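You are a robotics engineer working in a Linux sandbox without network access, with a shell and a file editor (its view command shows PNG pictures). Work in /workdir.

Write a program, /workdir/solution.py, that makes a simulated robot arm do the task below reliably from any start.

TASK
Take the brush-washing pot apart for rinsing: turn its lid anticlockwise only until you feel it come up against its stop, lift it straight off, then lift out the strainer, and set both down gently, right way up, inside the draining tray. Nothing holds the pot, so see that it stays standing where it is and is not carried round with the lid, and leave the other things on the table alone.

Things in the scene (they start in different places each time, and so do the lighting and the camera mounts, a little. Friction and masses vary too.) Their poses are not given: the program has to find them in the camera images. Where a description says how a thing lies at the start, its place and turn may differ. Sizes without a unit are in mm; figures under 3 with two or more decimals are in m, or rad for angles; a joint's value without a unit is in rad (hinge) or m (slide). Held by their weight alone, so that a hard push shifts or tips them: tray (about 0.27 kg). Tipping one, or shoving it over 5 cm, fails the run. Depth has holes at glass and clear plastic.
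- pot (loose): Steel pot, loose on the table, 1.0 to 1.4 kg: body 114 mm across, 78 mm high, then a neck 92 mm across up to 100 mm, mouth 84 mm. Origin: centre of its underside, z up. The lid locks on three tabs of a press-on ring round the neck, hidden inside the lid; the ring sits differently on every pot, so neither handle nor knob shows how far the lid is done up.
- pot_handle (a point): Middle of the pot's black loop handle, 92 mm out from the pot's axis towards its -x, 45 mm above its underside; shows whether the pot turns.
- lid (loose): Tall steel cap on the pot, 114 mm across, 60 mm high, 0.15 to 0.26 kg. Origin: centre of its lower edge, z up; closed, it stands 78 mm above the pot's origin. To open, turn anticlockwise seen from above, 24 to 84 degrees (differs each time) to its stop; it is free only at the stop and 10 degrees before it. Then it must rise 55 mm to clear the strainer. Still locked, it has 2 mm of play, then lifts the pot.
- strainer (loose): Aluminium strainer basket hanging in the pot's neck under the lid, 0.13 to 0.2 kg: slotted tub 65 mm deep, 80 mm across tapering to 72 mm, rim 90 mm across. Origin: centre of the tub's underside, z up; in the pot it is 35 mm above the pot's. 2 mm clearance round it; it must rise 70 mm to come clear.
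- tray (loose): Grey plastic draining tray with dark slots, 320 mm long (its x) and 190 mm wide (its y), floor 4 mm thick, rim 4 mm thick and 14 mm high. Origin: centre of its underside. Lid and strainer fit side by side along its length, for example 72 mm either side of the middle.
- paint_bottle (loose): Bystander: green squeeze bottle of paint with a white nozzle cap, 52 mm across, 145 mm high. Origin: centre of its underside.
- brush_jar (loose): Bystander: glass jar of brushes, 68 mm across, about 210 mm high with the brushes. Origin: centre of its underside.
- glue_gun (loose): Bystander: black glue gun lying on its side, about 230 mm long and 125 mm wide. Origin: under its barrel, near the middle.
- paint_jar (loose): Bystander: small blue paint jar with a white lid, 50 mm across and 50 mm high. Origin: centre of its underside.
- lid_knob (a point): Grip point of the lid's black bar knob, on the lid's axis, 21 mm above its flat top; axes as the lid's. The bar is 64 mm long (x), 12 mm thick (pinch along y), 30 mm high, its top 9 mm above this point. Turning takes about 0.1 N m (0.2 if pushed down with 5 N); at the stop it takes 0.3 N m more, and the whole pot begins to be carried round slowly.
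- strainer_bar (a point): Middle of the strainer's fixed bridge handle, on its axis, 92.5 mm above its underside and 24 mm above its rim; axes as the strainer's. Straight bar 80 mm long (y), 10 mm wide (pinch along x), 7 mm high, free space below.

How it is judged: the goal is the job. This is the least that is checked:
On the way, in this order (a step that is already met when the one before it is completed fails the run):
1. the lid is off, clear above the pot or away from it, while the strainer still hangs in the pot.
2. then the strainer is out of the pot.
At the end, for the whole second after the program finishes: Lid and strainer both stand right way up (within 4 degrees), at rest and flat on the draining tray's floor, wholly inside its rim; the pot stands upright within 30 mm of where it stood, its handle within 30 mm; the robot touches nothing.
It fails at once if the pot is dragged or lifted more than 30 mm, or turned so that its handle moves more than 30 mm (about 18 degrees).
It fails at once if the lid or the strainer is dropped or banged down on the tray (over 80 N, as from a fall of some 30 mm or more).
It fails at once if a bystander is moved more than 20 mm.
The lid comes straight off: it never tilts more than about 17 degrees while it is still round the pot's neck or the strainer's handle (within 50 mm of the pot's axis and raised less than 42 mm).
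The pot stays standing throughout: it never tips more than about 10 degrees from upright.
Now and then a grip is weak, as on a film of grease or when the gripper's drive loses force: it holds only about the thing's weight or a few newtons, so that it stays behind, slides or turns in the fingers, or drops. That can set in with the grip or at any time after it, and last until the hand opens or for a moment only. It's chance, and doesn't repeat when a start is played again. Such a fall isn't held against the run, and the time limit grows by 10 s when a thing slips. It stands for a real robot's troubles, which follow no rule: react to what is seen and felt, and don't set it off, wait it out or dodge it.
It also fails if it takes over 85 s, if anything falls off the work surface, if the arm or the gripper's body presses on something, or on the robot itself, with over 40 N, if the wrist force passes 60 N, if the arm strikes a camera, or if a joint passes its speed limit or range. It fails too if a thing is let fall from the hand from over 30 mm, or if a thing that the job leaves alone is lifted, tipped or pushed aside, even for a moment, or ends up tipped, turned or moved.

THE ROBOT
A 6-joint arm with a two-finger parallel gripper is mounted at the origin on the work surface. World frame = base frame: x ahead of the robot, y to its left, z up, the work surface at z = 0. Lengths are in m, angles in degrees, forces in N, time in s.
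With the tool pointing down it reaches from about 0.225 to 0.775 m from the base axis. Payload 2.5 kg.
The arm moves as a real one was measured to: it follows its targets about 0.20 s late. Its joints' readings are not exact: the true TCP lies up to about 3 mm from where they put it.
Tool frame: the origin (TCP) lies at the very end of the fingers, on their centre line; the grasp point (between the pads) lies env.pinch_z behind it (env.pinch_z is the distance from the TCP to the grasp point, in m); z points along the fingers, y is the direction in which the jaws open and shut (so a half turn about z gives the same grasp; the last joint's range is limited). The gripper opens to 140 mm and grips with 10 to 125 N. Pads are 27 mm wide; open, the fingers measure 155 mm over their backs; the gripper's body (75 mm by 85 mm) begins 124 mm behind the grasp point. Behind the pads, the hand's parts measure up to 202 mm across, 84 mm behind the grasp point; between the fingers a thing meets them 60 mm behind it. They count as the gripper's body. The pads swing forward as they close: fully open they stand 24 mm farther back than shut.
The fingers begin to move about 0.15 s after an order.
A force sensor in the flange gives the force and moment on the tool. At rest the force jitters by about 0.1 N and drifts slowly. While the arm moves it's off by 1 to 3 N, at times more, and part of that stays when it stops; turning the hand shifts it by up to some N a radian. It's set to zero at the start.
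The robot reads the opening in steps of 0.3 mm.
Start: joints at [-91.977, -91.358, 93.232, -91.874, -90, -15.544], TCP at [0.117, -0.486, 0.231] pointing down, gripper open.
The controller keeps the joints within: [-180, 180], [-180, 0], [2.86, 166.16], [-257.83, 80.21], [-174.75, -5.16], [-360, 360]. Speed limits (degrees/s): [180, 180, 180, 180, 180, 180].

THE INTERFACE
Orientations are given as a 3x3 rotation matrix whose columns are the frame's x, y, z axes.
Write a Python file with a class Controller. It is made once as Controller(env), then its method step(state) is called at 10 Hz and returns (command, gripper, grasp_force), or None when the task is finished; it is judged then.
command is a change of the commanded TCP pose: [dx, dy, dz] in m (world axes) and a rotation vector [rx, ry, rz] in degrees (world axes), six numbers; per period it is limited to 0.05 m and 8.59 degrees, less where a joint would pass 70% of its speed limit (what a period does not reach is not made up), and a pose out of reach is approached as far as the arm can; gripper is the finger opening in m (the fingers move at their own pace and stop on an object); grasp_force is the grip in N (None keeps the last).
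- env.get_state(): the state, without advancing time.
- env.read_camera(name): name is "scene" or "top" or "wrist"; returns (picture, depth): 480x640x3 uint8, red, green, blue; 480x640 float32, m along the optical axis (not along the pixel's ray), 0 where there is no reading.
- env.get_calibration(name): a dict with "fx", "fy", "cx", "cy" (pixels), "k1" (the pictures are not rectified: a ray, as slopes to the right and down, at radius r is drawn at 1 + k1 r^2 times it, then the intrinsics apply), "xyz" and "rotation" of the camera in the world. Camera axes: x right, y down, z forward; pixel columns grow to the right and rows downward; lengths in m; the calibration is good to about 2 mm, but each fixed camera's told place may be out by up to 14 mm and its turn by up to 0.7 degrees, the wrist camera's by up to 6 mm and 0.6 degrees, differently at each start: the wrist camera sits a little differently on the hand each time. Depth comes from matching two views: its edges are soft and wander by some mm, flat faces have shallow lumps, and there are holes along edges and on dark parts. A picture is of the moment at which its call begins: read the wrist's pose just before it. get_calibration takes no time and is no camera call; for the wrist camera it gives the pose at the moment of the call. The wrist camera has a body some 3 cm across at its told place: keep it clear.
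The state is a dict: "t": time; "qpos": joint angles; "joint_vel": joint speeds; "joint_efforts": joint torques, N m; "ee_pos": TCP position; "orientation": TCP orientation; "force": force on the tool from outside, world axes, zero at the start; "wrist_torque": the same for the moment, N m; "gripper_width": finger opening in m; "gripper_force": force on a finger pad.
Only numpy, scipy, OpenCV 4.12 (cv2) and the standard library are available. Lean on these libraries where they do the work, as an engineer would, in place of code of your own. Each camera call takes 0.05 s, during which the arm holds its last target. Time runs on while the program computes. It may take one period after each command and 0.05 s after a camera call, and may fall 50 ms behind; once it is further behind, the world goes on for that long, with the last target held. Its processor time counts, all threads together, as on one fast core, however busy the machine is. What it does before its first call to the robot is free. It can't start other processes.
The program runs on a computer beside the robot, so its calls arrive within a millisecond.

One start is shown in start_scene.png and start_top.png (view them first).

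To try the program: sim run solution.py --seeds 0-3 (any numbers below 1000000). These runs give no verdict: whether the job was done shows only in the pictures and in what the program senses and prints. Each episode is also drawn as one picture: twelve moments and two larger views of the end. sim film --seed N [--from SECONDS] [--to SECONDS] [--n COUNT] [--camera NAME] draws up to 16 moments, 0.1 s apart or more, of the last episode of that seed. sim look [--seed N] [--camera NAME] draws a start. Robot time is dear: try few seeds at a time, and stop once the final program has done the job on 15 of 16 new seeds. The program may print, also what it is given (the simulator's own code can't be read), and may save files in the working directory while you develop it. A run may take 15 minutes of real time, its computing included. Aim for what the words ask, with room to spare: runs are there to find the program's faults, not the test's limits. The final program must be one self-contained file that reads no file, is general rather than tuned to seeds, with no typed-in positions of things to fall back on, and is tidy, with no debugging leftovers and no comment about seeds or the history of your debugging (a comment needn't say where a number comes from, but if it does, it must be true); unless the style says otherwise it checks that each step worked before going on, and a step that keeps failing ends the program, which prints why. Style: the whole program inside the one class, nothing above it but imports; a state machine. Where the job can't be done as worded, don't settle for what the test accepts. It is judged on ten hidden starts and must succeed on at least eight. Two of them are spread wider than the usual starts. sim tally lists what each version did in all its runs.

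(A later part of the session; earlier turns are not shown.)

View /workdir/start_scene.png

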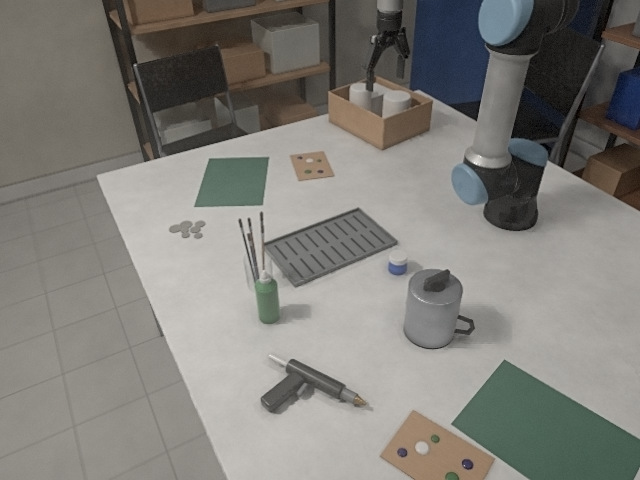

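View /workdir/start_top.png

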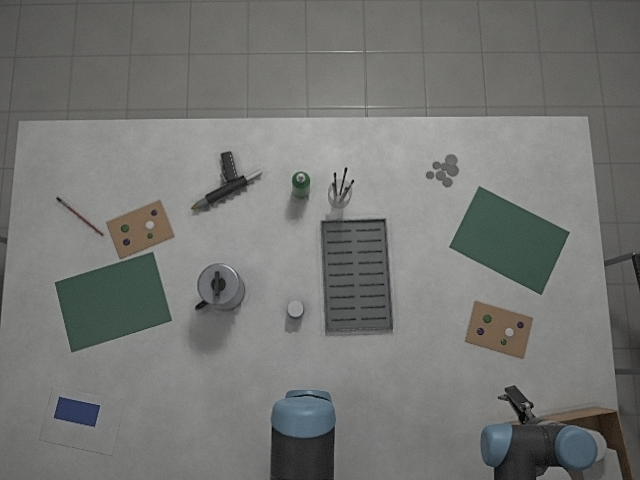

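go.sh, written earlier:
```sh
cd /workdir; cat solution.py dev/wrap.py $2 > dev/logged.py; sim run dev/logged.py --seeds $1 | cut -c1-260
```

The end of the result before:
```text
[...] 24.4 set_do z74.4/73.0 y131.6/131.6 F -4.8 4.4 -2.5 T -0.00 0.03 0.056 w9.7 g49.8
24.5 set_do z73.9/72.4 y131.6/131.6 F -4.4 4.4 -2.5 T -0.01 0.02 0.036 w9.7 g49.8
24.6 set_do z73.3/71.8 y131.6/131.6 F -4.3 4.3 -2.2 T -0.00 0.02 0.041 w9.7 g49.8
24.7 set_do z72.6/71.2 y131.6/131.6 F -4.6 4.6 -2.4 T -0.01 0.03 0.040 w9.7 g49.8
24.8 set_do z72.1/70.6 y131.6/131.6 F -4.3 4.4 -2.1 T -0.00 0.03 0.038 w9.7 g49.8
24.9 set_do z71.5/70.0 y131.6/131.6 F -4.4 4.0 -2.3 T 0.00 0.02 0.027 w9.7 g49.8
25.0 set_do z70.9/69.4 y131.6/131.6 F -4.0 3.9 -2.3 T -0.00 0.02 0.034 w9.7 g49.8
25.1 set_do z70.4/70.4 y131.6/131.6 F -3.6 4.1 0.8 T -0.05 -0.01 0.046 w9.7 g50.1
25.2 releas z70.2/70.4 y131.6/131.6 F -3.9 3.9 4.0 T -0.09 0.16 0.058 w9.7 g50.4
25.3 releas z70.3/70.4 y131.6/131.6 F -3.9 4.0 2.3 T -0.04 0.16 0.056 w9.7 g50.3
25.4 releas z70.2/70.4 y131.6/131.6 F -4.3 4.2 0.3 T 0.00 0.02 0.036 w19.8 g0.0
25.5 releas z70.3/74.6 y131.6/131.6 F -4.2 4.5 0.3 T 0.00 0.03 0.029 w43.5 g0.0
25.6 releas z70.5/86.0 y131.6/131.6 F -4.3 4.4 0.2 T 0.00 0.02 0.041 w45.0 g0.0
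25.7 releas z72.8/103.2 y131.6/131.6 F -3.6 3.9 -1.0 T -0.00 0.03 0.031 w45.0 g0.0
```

```bash
cd /workdir; bash dev/go.sh 2-7; sim tally
```

```text
seed 2: ran (54.81 s, 0.16 s of it while the program computed)
  peaks (forces smoothed over 0.04 s; joint_speed as a share of its limit): {'wrist_N': 15.8, 'joint_speed': 0.44}
  printed:
    tag 217638930 pot [0.548 0.249] namespace(xy=array([ 0.58, -0.22]), angle=np.float64(-12.5), likeness=np.float64(0.8359934886468513))
       sight lid [541.8 251.5] base 76.6 ang 1.5 tilt 0.7
       sight lid [545.5 248.3] base 76.6 ang 1.9 tilt 0.2
    0.0 calibrate | 7.9 look
       sight lid [543.7 249.9] base 78.0 ang 1.9 tilt 0.3
    8.6 grip | 12.7 unlock | 18.7 lift | 21.8 carry | 26.2 set_down | 29.5 release | 30.9 look
       sight lid [ 512.6 -204.7] base 3.8 ang 36.7 tilt 0.4
    31.7 look
       sight strainer [542.4 249.8] base 35.3 ang 54.0 tilt 0.8
    34.1 grip | 40.0 lift | 43.4 carry | 48.1 set_down | 51.1 release | 52.5 look
       sight strainer [ 655.  -237.3] base 4.5 ang 18.5 tilt 1.5
    53.3 confirm
       sight lid [ 515.5 -203.8] base 5.1 ang 35.7 tilt 0.9
    Lid and strainer stand in the tray.
    53.5 done
seed 3: ran (47.22 s, 0.17 s of it while the program computed)
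  peaks (forces smoothed over 0.04 s; joint_speed as a share of its limit): {'wrist_N': 12.58, 'joint_speed': 0.44}
  printed:
    tag 217638930 pot [ 0.532 -0.138] namespace(xy=array([0.4875, 0.23  ]), angle=np.float64(-10.0), likeness=np.float64(0.8933509054968165))
       sight lid [ 522.7 -142.6] base 79.8 ang 3.7 tilt 0.2
       sight lid [ 520.7 -139. ] base 79.8 ang 3.3 tilt 0.9
    0.0 calibrate | 6.8 look
       sight lid [ 521.4 -141.1] base 77.6 ang 4.2 tilt 0.9
    7.6 grip | 11.8 unlock | 15.6 lift | 18.8 carry | 22.6 set_down | 25.8 release | 27.2 look
       sight lid [412.9 237.9] base 3.3 ang 42.4 tilt 0.8
    28.0 look
       sight strainer [ 521.3 -140.5] base 34.5 ang 50.7 tilt 0.6
    30.1 grip | 33.1 lift | 36.5 carry | 40.3 set_down | 43.5 release | 44.9 look
       sight strainer [557.8 210.8] base 3.6 ang 134.2 tilt 1.8
    45.7 confirm
       sight lid [415.9 239.5] base 4.4 ang 42.4 tilt 0.9
    Lid and strainer stand in the tray.
    45.9 done
seed 4: stopped at 3.67 s: the program stopped with an error, or used up its computing time (3.67 s, 0.17 s of it while the program computed)
  peaks (forces smoothed over 0.04 s; joint_speed as a share of its limit): {'wrist_N': 0.8, 'joint_speed': 0.26}
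  printed:
    Traceback (most recent call last):
      File "/workdir/dev/logged.py", line 589, in step
        r=super().step(st)
      File "/workdir/dev/logged.py", line 65, in step
        return next(self.running)
      File "/workdir/dev/logged.py", line 96, in calibrate
        found = yield from self.sight(self.lid, self.pot)
                ^^^^^^^^^^^^^^^^^^^^^^^^^^^^^^^^^^^^^^^^^
      File "/workdir/dev/logged.py", line 584, in sight
        f=yield from super().sight(part,near)
          ^^^^^^^^^^^^^^^^^^^^^^^^^^^^^^^^^^^
      File "/workdir/dev/logged.py", line 486, in sight
        found = self.find_part(view, part, near)
      File "/workdir/dev/logged.py", line 508, in find_part
        found = self.measure_part(view, part, np.array(centre), level)
      File "/workdir/dev/logged.py", line 526, in measure_part
        outline = max(cv2.findContours(body, cv2.RETR_EXTERNAL, cv2.CHAIN_APPROX_NONE)[0], key=len)
    ValueError: max() iterable argument is empty
    tag 217638968 pot [0.578 0.162] namespace(xy=array([ 0.4625, -0.085 ]), angle=np.float64(-9.25), likeness=np.float64(0.8422243869203576))
seed 5: stopped at 2.66 s: the program stopped with an error, or used up its computing time (2.66 s, 0.16 s of it while the program computed)
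  peaks (forces smoothed over 0.04 s; joint_speed as a share of its limit): {'wrist_N': 0.91, 'joint_speed': 0.37}
  printed:
    Traceback (most recent call last):
      File "/workdir/dev/logged.py", line 589, in step
        r=super().step(st)
      File "/workdir/dev/logged.py", line 65, in step
        return next(self.running)
      File "/workdir/dev/logged.py", line 96, in calibrate
        found = yield from self.sight(self.lid, self.pot)
                ^^^^^^^^^^^^^^^^^^^^^^^^^^^^^^^^^^^^^^^^^
      File "/workdir/dev/logged.py", line 584, in sight
        f=yield from super().sight(part,near)
          ^^^^^^^^^^^^^^^^^^^^^^^^^^^^^^^^^^^
      File "/workdir/dev/logged.py", line 486, in sight
        found = self.find_part(view, part, near)
      File "/workdir/dev/logged.py", line 508, in find_part
        found = self.measure_part(view, part, np.array(centre), level)
      File "/workdir/dev/logged.py", line 526, in measure_part
        outline = max(cv2.findContours(body, cv2.RETR_EXTERNAL, cv2.CHAIN_APPROX_NONE)[0], key=len)
    ValueError: max() iterable argument is empty
    tag 217638930 pot [ 0.483 -0.132] namespace(xy=array([0.54  , 0.2825]), angle=np.float64(-14.0), likeness=np.float64(0.7617853550065352))
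seed 6: ran (45.82 s, 0.17 s of it while the program computed)
  peaks (forces smoothed over 0.04 s; joint_speed as a share of its limit): {'wrist_N': 9.55, 'joint_speed': 0.44}
  printed:
    tag 217643006 pot [0.622 0.086] namespace(xy=array([ 0.485, -0.11 ]), angle=np.float64(-4.5), likeness=np.float64(0.7757139774578212))
       sight lid [622.7  78.3] base 82.6 ang 150.4 tilt 0.2
       sight lid [623.5  80.2] base 82.5 ang 150.9 tilt 0.7
    0.0 calibrate | 7.6 look
       sight lid [623.3  79.3] base 78.0 ang 150.8 tilt 0.7
    8.3 grip | 12.1 unlock | 16.3 lift | 19.5 carry | 22.6 set_down | 25.8 release | 27.2 look
       sight lid [ 420.5 -111.9] base 3.9 ang 44.4 tilt 1.0
    28.0 look
       sight strainer [623.3  79.3] base 35.3 ang 57.4 tilt 1.9
    29.8 grip | 32.9 lift | 36.4 carry | 39.1 set_down | 42.1 release | 43.5 look
       sight strainer [ 566.  -122.8] base 4.4 ang 5.7 tilt 1.6
    44.3 confirm
       sight lid [ 423.8 -111.2] base 5.7 ang 43.8 tilt 1.2
    Lid and strainer stand in the tray.
    44.5 done
seed 7: ran (48.48 s, 0.13 s of it while the program computed)
  peaks (forces smoothed over 0.04 s; joint_speed as a share of its limit): {'wrist_N': 8.9, 'joint_speed': 0.44}
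  printed:
    tag 217644094 pot [ 0.586 -0.13 ] namespace(xy=array([0.45, 0.23]), angle=np.float64(9.25), likeness=np.float64(0.8303583977142128))
       sight lid [ 595.8 -134.7] base 77.9 ang 108.0 tilt 0.6
       sight lid [ 592.  -133.9] base 77.9 ang 108.0 tilt 0.9
    0.0 calibrate | 6.9 look
       sight lid [ 593.9 -134.4] base 78.1 ang 108.2 tilt 0.8
    7.6 grip | 11.1 unlock | 16.2 lift | 19.3 carry | 23.1 set_down | 26.3 release | 27.7 look
       sight lid [519.9 233.9] base 3.8 ang 101.7 tilt 0.7
    28.4 look
       sight strainer [ 594.  -134.2] base 35.0 ang 140.3 tilt 0.2
    30.5 grip | 34.2 lift | 37.6 carry | 41.6 set_down | 44.8 release | 46.2 look
       sight strainer [373.6 210.5] base 3.6 ang 45.4 tilt 1.5
    46.9 confirm
       sight lid [517.8 232.6] base 2.2 ang 101.8 tilt 0.9
    Lid and strainer stand in the tray.
    47.1 done
seed 2 drawn, picture: /workdir/pics/film_16_2.png
seed 3 drawn, picture: /workdir/pics/film_16_3.png
seed 4 drawn, picture: /workdir/pics/film_16_4.png
seed 5 drawn, picture: /workdir/pics/film_16_5.png
seed 6 drawn, picture: /workdir/pics/film_16_6.png
seed 7 drawn, picture: /workdir/pics/film_16_7.png
6 run
version 1, dev/cap.py: 6 runs, on seeds 0-5; peak wrist force 0 N, highest fall 0 mm, largest shift of a thing to be left alone 0 mm
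version 2, dev/cap2.py: 2 runs, on seeds 0-1; peak wrist force 1 N, highest fall 0 mm, largest shift of a thing to be left alone 0 mm
version 3, dev/logged.py: 8 runs, on seeds 0-7; peak wrist force 16 N, highest fall 0 mm, largest shift of a thing to be left alone 0 mm
The program as it stands hasn't run.
```

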